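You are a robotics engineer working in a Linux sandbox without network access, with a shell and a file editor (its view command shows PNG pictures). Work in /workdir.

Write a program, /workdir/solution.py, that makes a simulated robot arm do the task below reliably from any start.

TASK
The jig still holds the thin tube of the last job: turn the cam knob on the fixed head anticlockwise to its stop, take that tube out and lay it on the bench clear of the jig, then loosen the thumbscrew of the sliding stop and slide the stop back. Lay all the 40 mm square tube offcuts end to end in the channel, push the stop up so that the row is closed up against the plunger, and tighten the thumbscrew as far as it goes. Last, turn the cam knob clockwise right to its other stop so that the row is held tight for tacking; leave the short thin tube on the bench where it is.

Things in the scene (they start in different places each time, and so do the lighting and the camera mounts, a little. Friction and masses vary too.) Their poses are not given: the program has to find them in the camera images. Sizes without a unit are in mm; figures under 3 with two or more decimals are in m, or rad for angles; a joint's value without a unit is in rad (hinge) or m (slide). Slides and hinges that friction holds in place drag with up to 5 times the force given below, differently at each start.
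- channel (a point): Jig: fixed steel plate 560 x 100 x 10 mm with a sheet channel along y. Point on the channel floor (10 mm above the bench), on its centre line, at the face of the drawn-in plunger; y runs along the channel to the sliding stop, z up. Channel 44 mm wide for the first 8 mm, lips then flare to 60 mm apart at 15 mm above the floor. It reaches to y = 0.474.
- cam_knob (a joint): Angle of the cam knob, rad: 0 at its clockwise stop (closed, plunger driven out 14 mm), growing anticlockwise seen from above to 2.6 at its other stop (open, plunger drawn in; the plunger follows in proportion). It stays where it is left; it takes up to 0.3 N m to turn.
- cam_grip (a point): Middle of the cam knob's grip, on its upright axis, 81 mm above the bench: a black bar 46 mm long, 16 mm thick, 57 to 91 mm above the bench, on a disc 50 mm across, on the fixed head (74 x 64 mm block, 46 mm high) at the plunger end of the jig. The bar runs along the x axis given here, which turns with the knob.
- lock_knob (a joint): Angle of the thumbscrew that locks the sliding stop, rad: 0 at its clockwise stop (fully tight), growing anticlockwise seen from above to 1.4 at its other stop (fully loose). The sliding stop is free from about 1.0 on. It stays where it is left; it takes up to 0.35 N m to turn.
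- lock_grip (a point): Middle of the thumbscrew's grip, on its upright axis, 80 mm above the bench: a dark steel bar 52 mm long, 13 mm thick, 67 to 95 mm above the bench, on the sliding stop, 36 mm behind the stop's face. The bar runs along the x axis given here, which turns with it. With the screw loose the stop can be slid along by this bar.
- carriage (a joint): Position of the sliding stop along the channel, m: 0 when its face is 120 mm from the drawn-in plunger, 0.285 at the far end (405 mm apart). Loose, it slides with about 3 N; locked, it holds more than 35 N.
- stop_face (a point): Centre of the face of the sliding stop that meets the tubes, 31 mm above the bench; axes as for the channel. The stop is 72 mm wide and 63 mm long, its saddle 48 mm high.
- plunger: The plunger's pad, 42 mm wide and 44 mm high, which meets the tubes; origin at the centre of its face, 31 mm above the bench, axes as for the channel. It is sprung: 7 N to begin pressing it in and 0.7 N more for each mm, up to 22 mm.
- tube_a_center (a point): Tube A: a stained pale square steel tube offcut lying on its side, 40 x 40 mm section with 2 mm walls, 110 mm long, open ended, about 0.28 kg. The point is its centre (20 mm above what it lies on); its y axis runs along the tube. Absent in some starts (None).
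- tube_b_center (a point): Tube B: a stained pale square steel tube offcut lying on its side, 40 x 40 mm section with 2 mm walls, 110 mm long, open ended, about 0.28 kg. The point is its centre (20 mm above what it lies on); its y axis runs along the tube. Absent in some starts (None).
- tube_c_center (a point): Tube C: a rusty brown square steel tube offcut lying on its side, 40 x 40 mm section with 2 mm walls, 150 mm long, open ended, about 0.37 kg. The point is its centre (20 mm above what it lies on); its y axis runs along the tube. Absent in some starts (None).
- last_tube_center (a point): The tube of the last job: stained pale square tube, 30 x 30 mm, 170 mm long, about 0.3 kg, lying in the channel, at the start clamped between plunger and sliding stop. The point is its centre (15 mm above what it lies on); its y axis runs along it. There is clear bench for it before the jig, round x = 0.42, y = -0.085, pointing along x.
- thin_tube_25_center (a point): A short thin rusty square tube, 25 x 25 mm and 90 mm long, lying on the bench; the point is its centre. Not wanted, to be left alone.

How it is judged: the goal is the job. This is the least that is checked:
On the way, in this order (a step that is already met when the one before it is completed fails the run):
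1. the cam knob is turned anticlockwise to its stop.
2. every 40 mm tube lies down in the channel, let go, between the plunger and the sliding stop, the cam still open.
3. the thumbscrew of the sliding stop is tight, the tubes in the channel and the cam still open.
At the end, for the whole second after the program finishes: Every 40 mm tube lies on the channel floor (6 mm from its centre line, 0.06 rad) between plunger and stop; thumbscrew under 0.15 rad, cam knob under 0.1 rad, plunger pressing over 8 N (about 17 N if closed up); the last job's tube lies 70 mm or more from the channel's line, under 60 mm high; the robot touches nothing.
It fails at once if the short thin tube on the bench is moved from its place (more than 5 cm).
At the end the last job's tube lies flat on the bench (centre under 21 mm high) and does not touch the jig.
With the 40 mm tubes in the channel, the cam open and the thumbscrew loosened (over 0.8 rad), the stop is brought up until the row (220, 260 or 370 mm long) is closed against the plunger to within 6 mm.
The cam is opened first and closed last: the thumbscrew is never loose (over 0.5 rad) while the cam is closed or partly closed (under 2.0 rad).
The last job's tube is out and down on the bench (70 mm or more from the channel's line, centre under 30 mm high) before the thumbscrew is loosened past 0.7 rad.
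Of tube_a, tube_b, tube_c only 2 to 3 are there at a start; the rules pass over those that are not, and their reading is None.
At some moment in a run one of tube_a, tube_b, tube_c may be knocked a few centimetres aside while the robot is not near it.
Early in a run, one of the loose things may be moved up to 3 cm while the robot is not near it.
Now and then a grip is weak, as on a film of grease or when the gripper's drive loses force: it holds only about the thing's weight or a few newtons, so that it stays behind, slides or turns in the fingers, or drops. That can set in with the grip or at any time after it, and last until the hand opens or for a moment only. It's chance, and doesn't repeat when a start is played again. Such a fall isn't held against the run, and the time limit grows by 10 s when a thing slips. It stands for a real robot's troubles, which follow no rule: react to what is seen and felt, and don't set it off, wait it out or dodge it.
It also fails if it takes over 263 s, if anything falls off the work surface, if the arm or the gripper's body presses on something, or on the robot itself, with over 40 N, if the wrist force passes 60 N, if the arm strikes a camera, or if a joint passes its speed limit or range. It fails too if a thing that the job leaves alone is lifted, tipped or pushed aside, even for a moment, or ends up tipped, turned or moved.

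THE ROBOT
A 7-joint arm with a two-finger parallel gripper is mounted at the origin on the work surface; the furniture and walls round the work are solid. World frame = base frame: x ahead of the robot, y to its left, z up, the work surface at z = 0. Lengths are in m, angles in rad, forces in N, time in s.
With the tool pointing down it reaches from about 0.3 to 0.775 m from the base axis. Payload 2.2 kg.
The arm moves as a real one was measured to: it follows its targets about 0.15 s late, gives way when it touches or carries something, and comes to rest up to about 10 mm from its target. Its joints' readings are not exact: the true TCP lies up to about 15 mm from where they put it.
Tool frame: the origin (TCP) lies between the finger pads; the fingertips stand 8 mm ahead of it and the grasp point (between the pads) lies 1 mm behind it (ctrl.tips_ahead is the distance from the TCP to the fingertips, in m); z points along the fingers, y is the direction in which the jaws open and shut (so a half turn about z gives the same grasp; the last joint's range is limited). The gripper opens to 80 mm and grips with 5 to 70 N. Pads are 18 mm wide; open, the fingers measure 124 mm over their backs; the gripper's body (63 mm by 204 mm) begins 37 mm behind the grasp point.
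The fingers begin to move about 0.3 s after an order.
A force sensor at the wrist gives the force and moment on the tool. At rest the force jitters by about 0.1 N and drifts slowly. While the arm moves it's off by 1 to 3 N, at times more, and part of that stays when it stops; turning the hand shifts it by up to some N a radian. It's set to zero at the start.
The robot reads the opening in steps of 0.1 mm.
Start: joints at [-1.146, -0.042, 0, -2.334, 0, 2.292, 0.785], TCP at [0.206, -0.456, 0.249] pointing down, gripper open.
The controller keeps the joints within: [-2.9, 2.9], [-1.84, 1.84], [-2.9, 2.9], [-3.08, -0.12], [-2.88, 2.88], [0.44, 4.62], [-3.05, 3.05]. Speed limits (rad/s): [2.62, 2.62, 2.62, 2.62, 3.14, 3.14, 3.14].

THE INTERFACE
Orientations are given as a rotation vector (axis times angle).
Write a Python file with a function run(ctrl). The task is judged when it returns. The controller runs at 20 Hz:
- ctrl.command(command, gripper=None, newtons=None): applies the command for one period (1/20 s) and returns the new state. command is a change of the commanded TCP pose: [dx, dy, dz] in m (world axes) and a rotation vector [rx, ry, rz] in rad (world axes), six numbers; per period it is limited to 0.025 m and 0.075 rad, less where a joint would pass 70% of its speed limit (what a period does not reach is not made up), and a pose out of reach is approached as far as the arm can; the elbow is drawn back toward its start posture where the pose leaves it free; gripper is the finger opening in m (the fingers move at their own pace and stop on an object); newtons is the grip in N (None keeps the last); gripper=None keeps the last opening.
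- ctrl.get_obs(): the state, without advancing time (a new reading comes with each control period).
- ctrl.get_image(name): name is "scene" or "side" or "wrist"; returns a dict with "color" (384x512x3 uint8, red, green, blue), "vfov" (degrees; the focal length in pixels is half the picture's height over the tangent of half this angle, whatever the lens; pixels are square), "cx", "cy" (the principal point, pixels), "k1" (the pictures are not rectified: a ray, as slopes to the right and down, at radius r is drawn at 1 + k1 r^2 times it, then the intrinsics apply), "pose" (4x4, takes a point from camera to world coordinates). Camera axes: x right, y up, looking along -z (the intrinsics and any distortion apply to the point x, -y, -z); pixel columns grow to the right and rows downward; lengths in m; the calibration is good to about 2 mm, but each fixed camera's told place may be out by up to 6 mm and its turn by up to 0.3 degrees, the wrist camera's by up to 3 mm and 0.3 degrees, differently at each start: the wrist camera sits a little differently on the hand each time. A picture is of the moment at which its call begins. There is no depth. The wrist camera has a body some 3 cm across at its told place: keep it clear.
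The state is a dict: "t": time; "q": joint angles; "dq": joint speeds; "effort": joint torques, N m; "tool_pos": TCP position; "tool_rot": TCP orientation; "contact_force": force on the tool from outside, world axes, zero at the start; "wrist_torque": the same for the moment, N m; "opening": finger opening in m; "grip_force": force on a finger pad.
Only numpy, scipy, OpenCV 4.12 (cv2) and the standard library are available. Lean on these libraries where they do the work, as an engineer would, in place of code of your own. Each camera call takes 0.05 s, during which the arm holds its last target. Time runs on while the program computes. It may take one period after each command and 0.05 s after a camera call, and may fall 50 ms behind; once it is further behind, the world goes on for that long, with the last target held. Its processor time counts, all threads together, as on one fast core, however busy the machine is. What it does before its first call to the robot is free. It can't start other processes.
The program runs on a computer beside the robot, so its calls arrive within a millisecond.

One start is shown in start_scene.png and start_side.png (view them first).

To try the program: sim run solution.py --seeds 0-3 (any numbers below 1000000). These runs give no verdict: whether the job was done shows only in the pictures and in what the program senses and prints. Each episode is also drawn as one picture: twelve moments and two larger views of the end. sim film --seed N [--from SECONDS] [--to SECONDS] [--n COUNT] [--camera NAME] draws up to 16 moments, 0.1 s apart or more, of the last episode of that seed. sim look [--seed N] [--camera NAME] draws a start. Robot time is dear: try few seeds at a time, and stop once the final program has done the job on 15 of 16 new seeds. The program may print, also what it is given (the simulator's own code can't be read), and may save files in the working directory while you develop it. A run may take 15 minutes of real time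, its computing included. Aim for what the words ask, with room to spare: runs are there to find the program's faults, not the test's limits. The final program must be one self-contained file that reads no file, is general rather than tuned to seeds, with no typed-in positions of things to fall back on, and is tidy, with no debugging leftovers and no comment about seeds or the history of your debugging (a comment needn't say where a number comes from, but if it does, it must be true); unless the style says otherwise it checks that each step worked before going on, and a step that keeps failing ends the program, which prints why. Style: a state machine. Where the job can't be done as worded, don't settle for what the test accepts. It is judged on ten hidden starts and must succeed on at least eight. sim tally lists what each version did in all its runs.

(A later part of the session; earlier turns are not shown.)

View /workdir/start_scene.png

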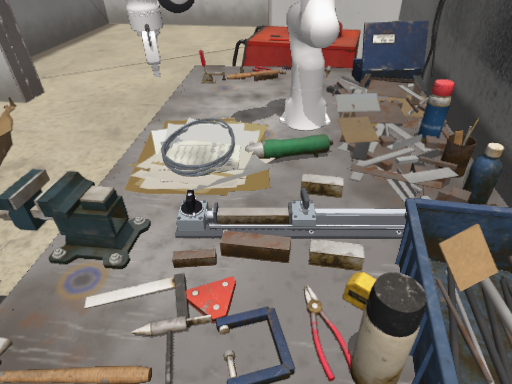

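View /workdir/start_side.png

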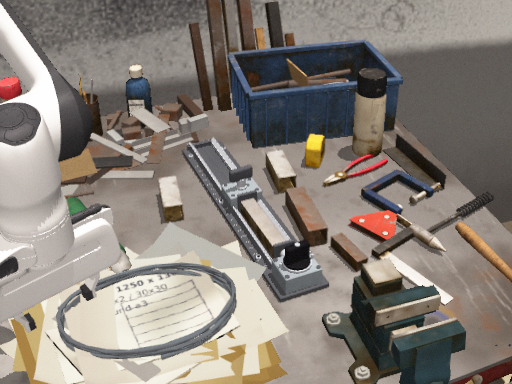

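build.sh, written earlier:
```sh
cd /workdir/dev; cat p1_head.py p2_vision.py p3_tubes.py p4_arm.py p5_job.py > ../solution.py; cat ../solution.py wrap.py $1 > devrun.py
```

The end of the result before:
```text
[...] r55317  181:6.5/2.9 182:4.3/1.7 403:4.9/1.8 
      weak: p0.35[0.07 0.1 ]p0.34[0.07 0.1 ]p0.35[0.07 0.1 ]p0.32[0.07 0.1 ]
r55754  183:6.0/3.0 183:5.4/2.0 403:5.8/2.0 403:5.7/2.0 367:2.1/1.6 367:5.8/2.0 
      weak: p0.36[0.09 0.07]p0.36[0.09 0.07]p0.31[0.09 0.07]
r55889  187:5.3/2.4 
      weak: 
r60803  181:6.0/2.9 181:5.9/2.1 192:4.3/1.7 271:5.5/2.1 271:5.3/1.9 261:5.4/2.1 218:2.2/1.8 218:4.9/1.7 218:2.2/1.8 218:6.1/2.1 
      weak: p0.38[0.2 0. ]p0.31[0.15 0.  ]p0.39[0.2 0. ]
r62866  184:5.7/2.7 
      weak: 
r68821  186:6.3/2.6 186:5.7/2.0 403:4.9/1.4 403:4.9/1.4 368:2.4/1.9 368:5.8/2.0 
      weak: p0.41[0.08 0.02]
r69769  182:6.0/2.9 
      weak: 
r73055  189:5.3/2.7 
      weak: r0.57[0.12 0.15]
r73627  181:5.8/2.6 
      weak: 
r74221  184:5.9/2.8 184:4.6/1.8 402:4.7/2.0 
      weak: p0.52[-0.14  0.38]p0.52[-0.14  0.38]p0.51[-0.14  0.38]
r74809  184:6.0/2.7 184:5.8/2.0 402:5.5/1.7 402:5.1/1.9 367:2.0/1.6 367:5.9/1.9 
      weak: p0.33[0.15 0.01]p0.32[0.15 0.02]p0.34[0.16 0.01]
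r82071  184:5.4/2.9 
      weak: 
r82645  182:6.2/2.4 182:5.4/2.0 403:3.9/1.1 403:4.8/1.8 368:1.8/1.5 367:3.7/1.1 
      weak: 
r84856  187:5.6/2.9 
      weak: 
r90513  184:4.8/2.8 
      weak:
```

```bash
cd /workdir/dev && cat p3_tubes.py p5_job.py
```

```bash
cd /workdir/dev && cat p1_head.py p2_vision.py
```

```bash
cd /workdir/dev && cat p4_arm.py ed.py build.sh wrap.py an.py t15.py
```

```text
# ---------------------------------------------------------------- tubes

TOP_EDGES = (1, 3, 6, 7)  # labels that BoxEdges gives to the two ends and the two long edges of a box's top


def tube_size(kind):
    return kind.side, kind.length, kind.side


def tube_ends(tube):
    return apply(tube.pose, [(0, s * tube.kind.length / 2, 0) for s in (-1, 1)])


def in_channel(T, jig, across=0.010):
    """Whether a tube at this pose lies in line with the channel and on its floor."""
    local = np.linalg.inv(jig) @ T
    return (abs(local[0, 3]) < across and 0 < local[1, 3] < STOP_MAX and local[2, 3] < FLOOR_Z + 0.024
            and np.hypot(local[0, 1], local[2, 1]) < 0.08)


def is_tilted(tube, jig):
    """Whether a tube lies other than flat on the bench or on the channel's floor."""
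    base = tube.pose[2, 3] - tube.kind.side / 2 - (FLOOR_Z if in_channel(tube.pose, jig) else 0)
    return abs(base) > 0.004 or np.abs(tube.pose[2, :2]).max() > 0.08


def fit_tube(views, kind, T, jig, tilted=False):
    """Move a tube's pose until its edges lie on those in the pictures: in the plane, or freely if it may be tilted."""
    steps = np.diag([0.002, 0.002, 0.002, 0.04, 0.15, 0.03])[[0, 1, 2, 3, 4, 5] if tilted else [0, 1, 5]]
    hidden_below = LIP_Z if in_channel(T, jig) else -1.0
    for scale in (2.0, 1.0, 0.5) if tilted else (1.0, 0.4):
        edges = BoxEdges(views, tube_size(kind), T, hidden_below)

        def moved(u, T=T):
            return T @ pose(*np.split(u @ steps, 2))

        simplex = scale * np.vstack([np.zeros(len(steps)), np.eye(len(steps))])
        T = moved(minimize(lambda u: -edges.score(moved(u)), simplex[0], method="Nelder-Mead",
                           options=dict(initial_simplex=simplex, xatol=0.1, fatol=0.003, maxfev=25 * len(steps))).x)
    edges = BoxEdges(views, tube_size(kind), T, hidden_below)
    return Tube(kind, T, np.sqrt(edges.score(T) * np.sort(edges.by_edge(T, TOP_EDGES))[:2].mean()))


def face_colours(views, tube, jig):
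    """Colours seen on a tube's top and on its other faces."""
    half = np.array(tube_size(tube.kind)) / 2
    spread = np.linspace(-0.75, 0.75, 6)
    patch = plane_grid(spread, spread, 1.0).reshape(-1, 3)
    lowest = LIP_Z + 0.008 if in_channel(tube.pose, jig) else 0.0
    top, sides = [np.zeros((0, 3))], [np.zeros((0, 3))]
    for view in views:
        eye = apply(np.linalg.inv(tube.pose), view.pose[:3, 3])
        for axis in range(3):
            if abs(eye[axis]) - half[axis] > 0.12 * np.linalg.norm(eye):
                points = apply(tube.pose, np.roll(patch, axis + 1, 1) * half * np.sign(eye[axis]))
                uv = view.project(points)
                seen = view.shows(uv) & (points[:, 2] > lowest)
                (top if axis == 2 else sides).append(sample(view.rgb, uv)[seen])
    return np.vstack(top), np.vstack(sides)


def warmth(colours):
    """Typical ratio of red to blue."""
    return np.median((colours[:, 0] + 4) / (colours[:, 2] + 4))


def floor_warmth(views, jig, face):
    """Red to blue ratio of the empty channel behind the stop: the reference for the tint of the light."""
    points = apply(jig, plane_grid(np.linspace(-0.01, 0.01, 3), np.arange(face + 0.10, 0.45, 0.004), FLOOR_Z))
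    return warmth(np.vstack([sample(v.rgb, v.project(points))[v.shows(v.project(points))] for v in views]))


def is_floor(colours, tint):
    """Whether these colours are the channel's blue-grey: any tube is warmer, or else washed out to white."""
    return warmth(colours) < 1.06 * tint and np.median(colours[:, 1]) < 190


def appearance(views, tube, jig, tint, roughly=False):
    """UPRIGHT if the top has this kind's usual colour and the sides and open ends are dark brown,
    ROLLED if one of the brown sides is on top, None if the colours are not those of a tube."""
    top, sides = face_colours(views, tube, jig)
    low, high = (1.24, 1.9) if tube.kind is RUSTY else (0.9, 1.4)
    if len(top) < 12 or warmth(top) < low * tint or in_channel(tube.pose, jig) and is_floor(top, tint):
        return None
    if warmth(top) > high * tint:
        return ROLLED
    if len(sides) < 20 or in_channel(tube.pose, jig):
        return UPRIGHT
    share = 35 if roughly else 70  # per cent of the sides that must be dark
    dark = np.percentile(sides[:, 1], share) < 0.85 * np.percentile(top[:, 1], 70)
    return UPRIGHT if dark and warmth(sides) > 1.33 * tint else None


def row_is_unbroken(view, jig, tint, face):
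    """Whether the channel shows a tube's top, and nowhere its own blue-grey floor, from the plunger to the stop."""
    grid = plane_grid(np.linspace(-0.008, 0.008, 5), np.arange(0.02, face - 0.02, 0.002), FLOOR_Z + PALE.side)
    colours = sample(view.rgb, view.project(apply(jig, grid)))
    return not any(is_floor(part.reshape(-1, 3), tint) for part in np.array_split(colours, int(face / 0.06), 1))


def clutter(view, points, tint, tubes):
    """Share of these points that lie over one of the tubes or show something strongly coloured, unlike the bench."""
    colours = sample(view.rgb, view.project(points))
    ratio = (colours[:, 0] + 4) / (colours[:, 2] + 4) / tint
    taken = (ratio > 1.6) | (ratio < 0.7)
    for tube in tubes:
        local = apply(np.linalg.inv(tube.pose), points)
        taken |= (np.abs(local[:, :2]) < np.array(tube_size(tube.kind)[:2]) / 2 + 0.002).all(1)
    return taken.mean()


def overlap(a, b):
    """Whether two tubes would share a good part of their footprints."""
    boxes = [(tuple(1000 * t.pose[:2, 3]), (1000 * t.kind.side, 1000 * t.kind.length), np.degrees(tube_yaw(t)))
             for t in (a, b)]
    _, corners = cv2.rotatedRectangleIntersection(*boxes)
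    return corners is not None and cv2.contourArea(cv2.convexHull(corners)) > 700


def tube_yaw(tube):
    """Heading of the level line across a tube; 0 for a tube along the world's y axis."""
    return wrap(np.arctan2(tube.pose[1, 1], tube.pose[0, 1]) - np.pi / 2, np.pi)


def distinct(tubes, known=()):
    """The best-scoring tubes that neither overlap nor outnumber their kind, apart from the known ones."""
    kept = list(known)
    for tube in sorted(tubes, key=lambda t: -t.score):
        if sum(t.kind is tube.kind for t in kept) < tube.kind.most and not any(overlap(tube, t) for t in kept):
            kept.append(tube)
    return kept[len(known):]


def find_flat_tubes(views, kinds, jig, tint, centre, reach, half_hidden=False):
    """Candidates for tubes of these kinds (all of one section) that lie flat on the bench or in the channel.
    Less is asked of one that may be half hidden by the papers on the bench."""
    found = []
    for base in (0.0,) if half_hidden else (0.0, FLOOR_Z):
        fits = 0
        for rough in rectangle_candidates(views, kinds, base + kinds[0].side, centre, reach)[:60]:
            aside = abs(apply(np.linalg.inv(jig), rough.pose[:3, 3])[0])
            plausible = in_channel(rough.pose, jig) if base else aside > 0.062
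            if plausible and fits < 12 and appearance(views, rough, jig, tint, roughly=True):
                fits += 1
                tube = fit_tube(views, rough.kind, rough.pose, jig)
                look = appearance(views, tube, jig, tint, roughly=half_hidden)
                if look and tube.score > (0.38 if half_hidden else LEAST_SCORE[look]):
                    found.append(tube._replace(look=look))
    return found


def find_fallen_tubes(views, kinds, jig, tint, centre, reach, known):
    """Tubes that lie on or against something, at any height and tilt."""
    found = []
    for base in (0.008, 0.022, 0.040):
        rough = [tube for tube in rectangle_candidates(views, kinds, base + kinds[0].side, centre, reach)[:60]
                 if not any(overlap(tube, t) for t in known) and appearance(views, tube, jig, tint, roughly=True)]
        for start in rough[:3]:
            for roll in (-0.45, 0.0, 0.45):
                half = planar(0, 0, start.kind.side / 2)
                T = start.pose @ half @ pose(rotvec=(0, roll, 0)) @ np.linalg.inv(half)
                tube = fit_tube(views, start.kind, T, jig, tilted=True)
                if tube.score > LEAST_SCORE[ROLLED] and appearance(views, tube, jig, tint, roughly=True):
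                    found.append(tube)
    return distinct(found, known)


# ---------------------------------------------------------------- the job

class Job:
    """Each state does one step, checks it and returns the next state."""

    ATTEMPTS = 5  # failures in a row
    VISITS = 14  # times in all that a state may be entered

    def __init__(self, ctrl):
        self.calibration = Calibration()
        self.arm = Arm(ctrl, self.calibration)
        self.tips_ahead = ctrl.tips_ahead
        self.tint = None  # red to blue ratio of the channel's floor in this light
        self.face = None  # where the stop's face was last seen
        self.bar_angle = {CAM: 0.0, LOCK: 0.0}
        self.old = None  # the last job's tube, as last seen
        self.offcuts = []  # the kinds of all 40 mm tubes seen so far
        self.at_start = []  # the offcuts as they first lay
        self.hold = None  # the tube in the fingers
        self.drawn = False  # whether the tube in question has just been drawn out
        self.blocked = []  # places along the tube in question at which the hand did not get down

    def run(self):
        state, visits, failures = self.locate, Counter(), 0
        while state:
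            visits[state] += 1
            if failures == self.ATTEMPTS or visits[state] > self.VISITS:
                self.report(f"giving up: the step {state.__name__} keeps failing")
                return
            try:
                state, failures = state(), 0
            except StepFailed as failure:
                failures += 1
                self.report(f"{state.__name__}: {failure}")
                self.withdraw()
        self.report("done")

    def report(self, text):
        print(f"{self.arm.obs['t']:6.1f} s  {text}")

    def withdraw(self):
        """After a failure: put back what is still held, let go and rise."""
        self.arm.back_off()
        if self.hold and not self.lost():
            try:
                self.arm.move(np.r_[self.arm.posture[:2], self.carry_height() + 0.01, self.arm.posture[3:]], 0.1)
                self.set_down(self.hold.picked_at)
            except StepFailed as failure:
                self.report(f"putting back: {failure}")
        self.hold = None
        self.arm.release(min(max(self.arm.opening + 0.02, KNOB_OPENING), 0.08))
        self.arm.rise(CLEAR_Z)
        self.arm.wait(0.3)
        self.arm.tare()

    @property
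    def jig(self):
        return self.calibration.jig

    @property
    def row(self):
        return sum(kind.length for kind in self.offcuts)

    def at_jig(self, x, y, z, yaw, lean=0.0):
        """A hand posture given in the jig's frame."""
        return np.r_[apply(self.jig, (x, y, z)), yaw_of(self.jig) + yaw, lean]

    def in_jig(self, T):
        return apply(np.linalg.inv(self.jig), T[:3, 3])

    # ------------------------------------------------------------ states

    def locate(self):
        """Find the jig, the stop and the tubes, and calibrate the arm on the jig."""
        self.calibration.sightings = []
        views = [self.arm.look(posture) for posture in FIRST_LOOKS]
        self.calibration.start(views)
        self.face = find_stop(views, self.jig)
        self.tint = floor_warmth(views, self.jig, self.face)
        against_stop = self.jig @ planar(0, self.face - OLD.length / 2, FLOOR_Z + OLD.side / 2)
        self.old = fit_tube(views, OLD, against_stop, self.jig)
        self.at_start, _ = self.take_stock(self.find_offcuts(views[-2:]))
        self.report(f"jig at {self.jig[:2, 3].round(3)}, turned {yaw_of(self.jig):.3f}; "
                    f"offcuts: {[kind.name for kind in self.offcuts]}")
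        return self.open_cam

    def open_cam(self):
        self.work_cam(CAM.travel)
        return self.remove_old_tube

    def remove_old_tube(self):
        """Lay the last job's tube on the bench, from wherever it is."""
        views = self.overview()
        self.old = self.search_old(views)
        if not self.laid_aside(self.old):
            offcuts, _ = self.take_stock(self.find_offcuts(views))
            place = self.old_tube_place(offcuts)
            tube, view = self.look_closely(self.old)
            self.pick(tube, self.choose_grip(tube, view, offcuts)[0])
            self.set_down(self.holding_at(place, 0.0))
            views = [self.arm.look(self.at_jig(-0.03, self.face + 0.07, 0.25, 0.0))]
            self.old = fit_tube(views, OLD, planar(*place[:2], OLD.side / 2, np.pi / 2), self.jig)
            if self.old.score < 0.35 or not self.laid_aside(self.old):
                raise StepFailed("the last job's tube is not seen lying flat where it was put")
        self.report("the last job's tube is on the bench")
        return self.open_stop

    def open_stop(self):
        """Loosen the thumbscrew and slide the stop back far enough for the row."""
        room = min(self.row + 0.050, STOP_MAX - 0.004)
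        self.grip_thumbscrew()
        self.slide(room)
        self.let_go()
        self.see_stop()
        if self.face < room - 0.006:
            raise StepFailed(f"the stop stands at {self.face:.3f}, short of {room:.3f}")
        self.report(f"the stop is back at {self.face:.3f}")
        return self.load

    def load(self):
        """Look at all offcuts and lay the next one in the channel."""
        tubes = self.survey()
        if self.face < self.row + 0.020:
            return self.open_stop
        tube, y = self.plan_row(tubes)
        if tube is None:
            self.report("all offcuts lie in the channel")
            return self.close_up
        others = [t for t in tubes if t is not tube] + [self.old]
        tube, view = self.look_closely(tube)
        shift, crowded = self.choose_grip(tube, view, others)
        hemmed_in = crowded or shift < -0.01 or self.blocked
        if hemmed_in and not self.drawn and tube.pose[2, 3] < tube.kind.side / 2 + 0.002:
            self.drawn = True
            self.draw_out(tube)
            self.blocked.clear()
            return self.load
        self.drawn = False
        self.pick(tube, shift)
        if self.arm.opening > tube.kind.side + 0.003:
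            self.lay_flat(tubes)
        else:
            self.lay_in_channel(y)
        return self.load

    def close_up(self):
        """Push the row up against the plunger and tighten the thumbscrew."""
        self.grip_thumbscrew()
        self.slide(self.row - 0.002)
        self.check_stop_came_along()
        self.turn(LOCK, 0.0, to_stop=True)
        self.let_go()
        angle = self.see_stop()
        if abs(angle) > 0.15:
            raise StepFailed(f"the thumbscrew is seen at {angle:.2f} rad")
        if not -0.006 < self.face - self.row < 0.002:
            raise StepFailed(f"the stop stands at {self.face:.3f} for a row of {self.row:.3f}")
        self.report(f"stop locked at {self.face:.4f} for a row of {self.row:.3f}; thumbscrew seen at {angle:.2f} rad")
< truncated lines 326-447 >
...ys. The arm is soft, so its goal runs on ahead
        until the hand has really covered the distance."""
        arm, along = self.arm, self.jig[:3, 1]
        sideways = np.eye(3) - np.outer(along, along)
        start, offset = arm.posture, self.face - arm.tool[:3, 3] @ along
        first, sense = self.face, np.sign(target - self.face)
        led, speed = 0.0, 0.0
        while sense * (target - self.face) > 0.0005:
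            speed = min(speed + 0.01, 0.10, max(0.014, 2.0 * sense * (target - self.face)))
            led += sense * speed * DT
            arm.step(start + np.r_[led * along, 0, 0], servo=0.3 * ATTITUDE, give=sideways)
            self.face = arm.tool[:3, 3] @ along + offset
            self.check_bar(LOCK)
            if np.linalg.norm(arm.force) > 42 or sense * (first + led - self.face) > 0.07:
                break
        self.report(f"stop slid to {self.face:.4f} with {abs(arm.force @ along):.0f} N")
        if sense < 0:
            arm.trim[:3] -= 0.005 * along  # keep leaning on the row
        arm.move(start + np.r_[(self.face - first) * along, 0, 0], servo=NONE, give=sideways)
        self.bar_angle[LOCK] = float(np.clip(self.felt_angle(LOCK), 0, LOCK.travel))

    def check_stop_came_along(self):
        """With the bar still in hand, make sure that it has not slipped through the fingers."""
        try:
            seen = find_stop([self.arm.look()], self.jig)
        except StepFailed:
            return  # the hand hides the saddle; the stop is measured again after tightening
        self.face = seen
        if seen > self.row + 0.001:
            raise StepFailed(f"the stop came only to {seen:.3f} for a row of {self.row:.3f}")

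    # ------------------------------------------------------------ finding tubes

    def find_offcuts(self, views):
        """Offcuts that lie flat; a match on the last job's tube counts only if it is clearly the better one."""
        found = find_flat_tubes(views, [PALE, RUSTY], self.jig, self.tint, apply(self.jig, (0, 0.24, 0)), 0.23)
        rival = self.old._replace(score=max(self.old.score, 0.64))
        return [tube for tube in distinct(found + [rival]) if tube is not rival]

    def take_stock(self, tubes):
        """Match tubes to the inventory, adding those that are plainly new offcuts and dropping other extras.
        Returns the tubes kept and the kinds of the offcuts that are missing."""
        kept, missing = [], list(self.offcuts)
        for tube in tubes:
            if tube.kind in missing:
                missing.remove(tube.kind)
            elif tube.look == UPRIGHT and not in_channel(tube.pose, self.jig):
                self.offcuts.append(tube.kind)
            else:
                continue
            kept.append(tube)
        return kept, missing

    def overview(self):
        """Two pictures that cover the jig and the bench on both sides of it, the nearer one first."""
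        looks = [self.at_jig(0.08, 0.10, 0.33, ACROSS), self.at_jig(-0.03, 0.25, 0.33, ACROSS)]
        looks.sort(key=lambda posture: np.linalg.norm(posture[:2] - self.arm.posture[:2]))
        return [self.arm.look(posture) for posture in looks]

    def search_old(self, views):
        where = (views, [OLD], self.jig, self.tint, apply(self.jig, (-0.09, 0.14, 0)), 0.16)
        found = find_flat_tubes(*where)
        if not found:
            views.append(self.arm.look(self.at_jig(-0.03, self.face + 0.07, 0.30, 0.0)))
            found = (find_flat_tubes(*where) or find_fallen_tubes(*where, self.at_start)
                     or find_flat_tubes(*where, half_hidden=True))
        if not found:
            raise StepFailed("the last job's tube was not found")
        return max(found, key=lambda tube: tube.score)

    def survey(self):
        """All offcuts as they lie now."""
        views = self.overview()
        tubes, missing = self.take_stock(self.find_offcuts(views))
        if missing or len(tubes) < 2:
            views.append(self.arm.look(self.at_jig(0.05, 0.2, 0.36, 0.0)))
            tubes, missing = self.take_stock(self.find_offcuts(views))
        if missing:
            fallen = find_fallen_tubes(views, list(set(missing)), self.jig, self.tint,
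                                       apply(self.jig, (0, 0.22, 0)), 0.2, tubes + [self.old])
            tubes, missing = self.take_stock(tubes + fallen)
        if missing or len(tubes) < 2:
            raise StepFailed(f"only {len(tubes)} offcuts were found")
        return tubes

    def look_closely(self, tube):
        """The tube measured afresh from just above, as it may have been moved, and the picture of it."""
        posture = self.grasp_posture(tube)
        posture[:3] += apply(planar(0, 0, 0, posture[3]), (0.060 - tube.kind.length / 2, 0, 0))
        posture[2] = 0.165
        self.arm.jaws = tube.kind.side + (0.036 if is_tilted(tube, self.jig) else 0.015)
        view = self.arm.look(posture)
        if is_tilted(tube, self.jig):
            return tube, view
        found = find_flat_tubes([view], [tube.kind], self.jig, self.tint, tube.pose[:2, 3], 0.045)
        best = max(found + [fit_tube([view], tube.kind, tube.pose, self.jig)], key=lambda t: t.score)
        if best.score < 0.45:
            raise StepFailed(f"the {tube.kind.name} is no longer where it was seen")
        return best, view

    # ------------------------------------------------------------ planning

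    def old_tube_place(self, offcuts):
        """The clear bench before the jig, keeping away from the plate and from the offcuts on that side."""
        x, y = CLEAR_BENCH
        for tube in offcuts:
            if self.in_jig(tube.pose)[0] < 0:
                y = max(min(y, tube_ends(tube)[:, 1].min() - 0.055), CLEAR_BENCH[1] - 0.06)
        end = apply(np.linalg.inv(self.jig), (x + OLD.length / 2, y, 0))
        return np.array([x - max(end[0] + PLATE_HALF_WIDTH + 0.024, 0), y, 0.0])

    def laid_aside(self, tube):
        """Whether a tube lies flat on the bench before the jig, clear of the plate."""
        ends = apply(np.linalg.inv(self.jig), tube_ends(tube))
        flank = tube.kind.side / 2 * abs(np.cos(tube_yaw(tube) - yaw_of(self.jig)))
        return not is_tilted(tube, self.jig) and ends[:, 0].max() + flank < -PLATE_HALF_WIDTH - 0.010

    def plan_row(self, tubes):
        """The next tube to lay and the place for its centre along the channel; (None, None) when all are in."""
        inside = sorted((t for t in tubes if in_channel(t.pose, self.jig, 0.005) and not is_tilted(t, self.jig)
                         and self.in_jig(t.pose)[1] < self.face), key=lambda t: self.in_jig(t.pose)[1])
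        outside = sorted((t for t in tubes if not any(t is other for other in inside)),
                         key=lambda t: (abs(self.in_jig(t.pose)[0]) > 0.07, self.in_jig(t.pose)[1]))
        if not outside:
            return None, None
        end, to_come = 0.0, [t.kind.length for t in tubes]
        for tube in inside + outside:
            gap = min((self.face - end - sum(to_come)) / (len(to_come) + 1), 0.012)
            to_come.remove(tube.kind.length)
            far_end = self.in_jig(tube.pose)[1] + tube.kind.length / 2
            if tube is outside[0] or self.face - far_end < sum(to_come) + 0.0045 * (len(to_come) + 1):
                return tube, end + gap + tube.kind.length / 2
            end = far_end

    def grasp_posture(self, tube):
        """Jaws across the tube at its middle, the camera towards the plunger end if the wrist allows it."""
        centre, axis = tube.pose[:3, 3], tube.pose[:3, 1]
        yaw = tube_yaw(tube) + ACROSS
        least = np.pi / 4 + np.arctan2(centre[1], centre[0]) - 3.0  # the last joint's limit
        yaw = yaw + np.pi if yaw < least - 0.25 else max(yaw, least)
        tips = centre[2] + tube.kind.side / 2 - 0.018
        if abs(self.in_jig(tube.pose)[0]) < 0.085:
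            tips = max(tips, LIP_Z + 0.003)
        lean = np.arctan2(axis[2], axis[:2] @ (np.cos(yaw), np.sin(yaw)))
        return np.r_[centre[:2], tips + self.tips_ahead, yaw, wrap(lean, np.pi)]

    def choose_grip(self, tube, view, others):
        """How far from the tube's middle, towards the camera, to grip it so that the fingers have room,
        and whether they are crowded even there."""
        posture = self.grasp_posture(tube)
        frame = planar(*posture[:2], 0, posture[3])
        beside = tube.kind.side / 2 + np.arange(0.005, 0.031, 0.003)
        fingers = plane_grid(np.arange(-0.014, 0.015, 0.002), np.r_[-beside, beside], 0.05).reshape(-1, 3)
        shifts = np.arange(-0.024, min(tube.kind.length / 2 - 0.012, 0.05), 0.006)
        crowding = np.array([clutter(view, apply(frame, fingers + (s, 0, 0)), self.tint, others) for s in shifts])
        best = np.argmin(crowding + np.abs(shifts) + sum(np.abs(shifts - failed) < 0.015 for failed in self.blocked))
        return shifts[best], crowding[best] > 0.03

    # ------------------------------------------------------------ moving tubes

    def draw_out(self, tube):
        """Press the closed fingertips on a hemmed-in tube and draw it towards the jig's middle, mainly endways."""
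        arm, posture = self.arm, self.grasp_posture(tube)
        axis = tube.pose[:3, 1]
        way = np.r_[axis * np.sign(axis @ (apply(self.jig, (0, 0.2, 0)) - tube.pose[:3, 3])), 0, 0]
        aside = self.in_jig(tube.pose)[0]
        inward = np.r_[-np.sign(aside) * np.clip(abs(aside) - 0.11, 0, 0.02) * self.jig[:3, 0], 0, 0]
        posture += 0.025 * way
        arm.jaws, arm.newtons = 0.0, 20
        arm.go(np.r_[posture[:2], arm.posture[2], posture[3:]])
        posture[2] = tube.kind.side + self.tips_ahead + 0.006
        arm.go(posture, 0.09)
        arm.settle(0.002)
        arm.tare()
        trim = arm.trim.copy()
        arm.force_zero[2] += 13  # giving way about this force presses down with it
        pressing = dict(servo=LEVEL, give=np.diag([0, 0, 1.0]))
        arm.wait(1.3, **pressing)
        arm.move(posture + 0.055 * way + inward, 0.05, **pressing)
        arm.wait(0.3, **pressing)
        arm.trim = trim
        arm.force_zero[2] -= 13
        arm.wait(0.3, servo=NONE)
        arm.jaws = KNOB_OPENING
        arm.rise(CLEAR_Z)
        self.report(f"drew the {tube.kind.name} out to make room for the fingers")

    def pick(self, tube, shift):
        """Grip a tube at `shift` from its middle and lift it."""
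        arm, posture = self.arm, self.grasp_posture(tube)
        posture[:3] += shift * hand_pose(posture[:3], *posture[3:])[:3, 0]
        self.blocked.append(shift)
        if abs(shift) > 0.01:
            self.report(f"taking the {tube.kind.name} {1000 * shift:+.0f} mm off centre")
            arm.go(np.r_[posture[:2], arm.posture[2], posture[3:]])
        arm.tare()
        arm.go(posture + (0, 0, 0.030, 0, 0), 0.09)
        arm.settle(0.003)
        arm.go(posture, 0.07)
        arm.settle(0.0015)
        if arm.tool[2, 3] > posture[2] + 0.005:
            raise StepFailed(f"the fingers do not get down beside the {tube.kind.name}")
        self.blocked.clear()
        arm.tare()
        opening = arm.grip(TUBE_GRIP, servo=NONE, give=np.eye(3))
        if not tube.kind.side - 0.003 < opening < 1.5 * tube.kind.side:
            raise StepFailed(f"the {tube.kind.name} is not in the fingers (opening {opening:.4f})")
        offset = apply(np.linalg.inv(arm.tool), tube.pose[:3, 3])
        self.hold = Hold(tube.kind, offset[0], offset[2], posture)
        lifted = np.r_[posture[:2], max(self.carry_height(), posture[2] + 0.02), posture[3:]]
        if tube.kind is OLD and in_channel(tube.pose, self.jig):
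            lifted[:3] -= 0.005 * self.jig[:3, 1]
        self.carry(lifted, 0.12)

    def carry_height(self):
        return CARRY_CLEARANCE + self.hold.kind.side / 2 + self.hold.below

    def lost(self):
        return self.arm.opening < self.hold.kind.side - 0.004

    def check_hold(self):
        if self.lost():
            raise StepFailed(f"the {self.hold.kind.name} slipped out of the fingers")

    def carry(self, posture, speed=0.22):
        self.arm.go(posture, speed, self.lost)
        self.check_hold()

    def holding_at(self, centre, yaw):
        """Hand posture that puts the middle of the held tube's underside at a point."""
        return np.r_[centre[:2] - self.hold.along * np.array([np.cos(yaw), np.sin(yaw)]),
                     centre[2] + self.hold.kind.side / 2 + self.hold.below, yaw, 0.0]

    def set_down(self, posture):
        """Bring the held tube over a posture, lower it until it rests, and let go."""
        arm = self.arm
        above = np.r_[posture[:2], arm.posture[2], posture[3:]]
        if np.abs(above - arm.posture).max() > 0.001:
            self.carry(above)
        arm.settle(0.0015)
        arm.tare()

        def resting():
            return arm.force[2] > 6 or self.lost()

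        if arm.move(posture + (0, 0, 0.012, 0, 0), 0.08, resting):
            for z in np.arange(arm.posture[2], posture[2] - 0.015, -0.001):
                arm.step(np.r_[posture[:2], z, posture[3:]], servo=LEVEL if z > posture[2] + 0.002 else NONE,
                         give=np.diag([1.0, 1.0, 0.0]))
                if resting():
                    break
        arm.back_off()
        self.check_hold()
        height = arm.tool[2, 3] - posture[2]
        if height > 0.025:
            raise StepFailed(f"the {self.hold.kind.name} met something {height:.3f} above its place")
        self.report(f"{self.hold.kind.name} set down, touching {1000 * height:+.1f} mm from the expected height")
        self.hold = None
        arm.release(min(arm.opening + 0.018, 0.08))

    def lay_in_channel(self, y):
        """Cross into the channel's line clear of the thumbscrew, go along it and set the held tube down at y."""
        arm, half = self.arm, self.hold.kind.length / 2
        yaw = arm.posture[3] + wrap(yaw_of(self.jig) + ACROSS - arm.posture[3], np.pi)
        x0, y0, _ = self.in_jig(arm.tool)
        entry = np.clip(max(y0, y), half + 0.004, max(self.face - half - 0.006, y))
        route = [(x0, entry)] if abs(x0) > 0.04 and y0 > entry + 0.01 else []
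        route += [(0, entry)] if entry > y + 0.03 else []
        for x, along in route + [(0, y)]:
            self.carry(self.holding_at(apply(self.jig, (x, along, CARRY_CLEARANCE)), yaw))
        self.set_down(self.holding_at(apply(self.jig, (0, y, FLOOR_Z)), yaw))

    def lay_flat(self, tubes):
        """An offcut that hangs askew in the fingers goes back to a free place on the bench, where it falls flat."""
        others = [t.pose[:2, 3] for t in tubes if not is_tilted(t, self.jig)] + [self.old.pose[:2, 3]]
        home = max(self.at_start, key=lambda t: min(np.linalg.norm(t.pose[:2, 3] - p) for p in others))
        self.set_down(self.holding_at(home.pose[:3, 3] * (1, 1, 0), self.grasp_posture(home)[3]))


def run(ctrl):
    Job(ctrl).run()
```

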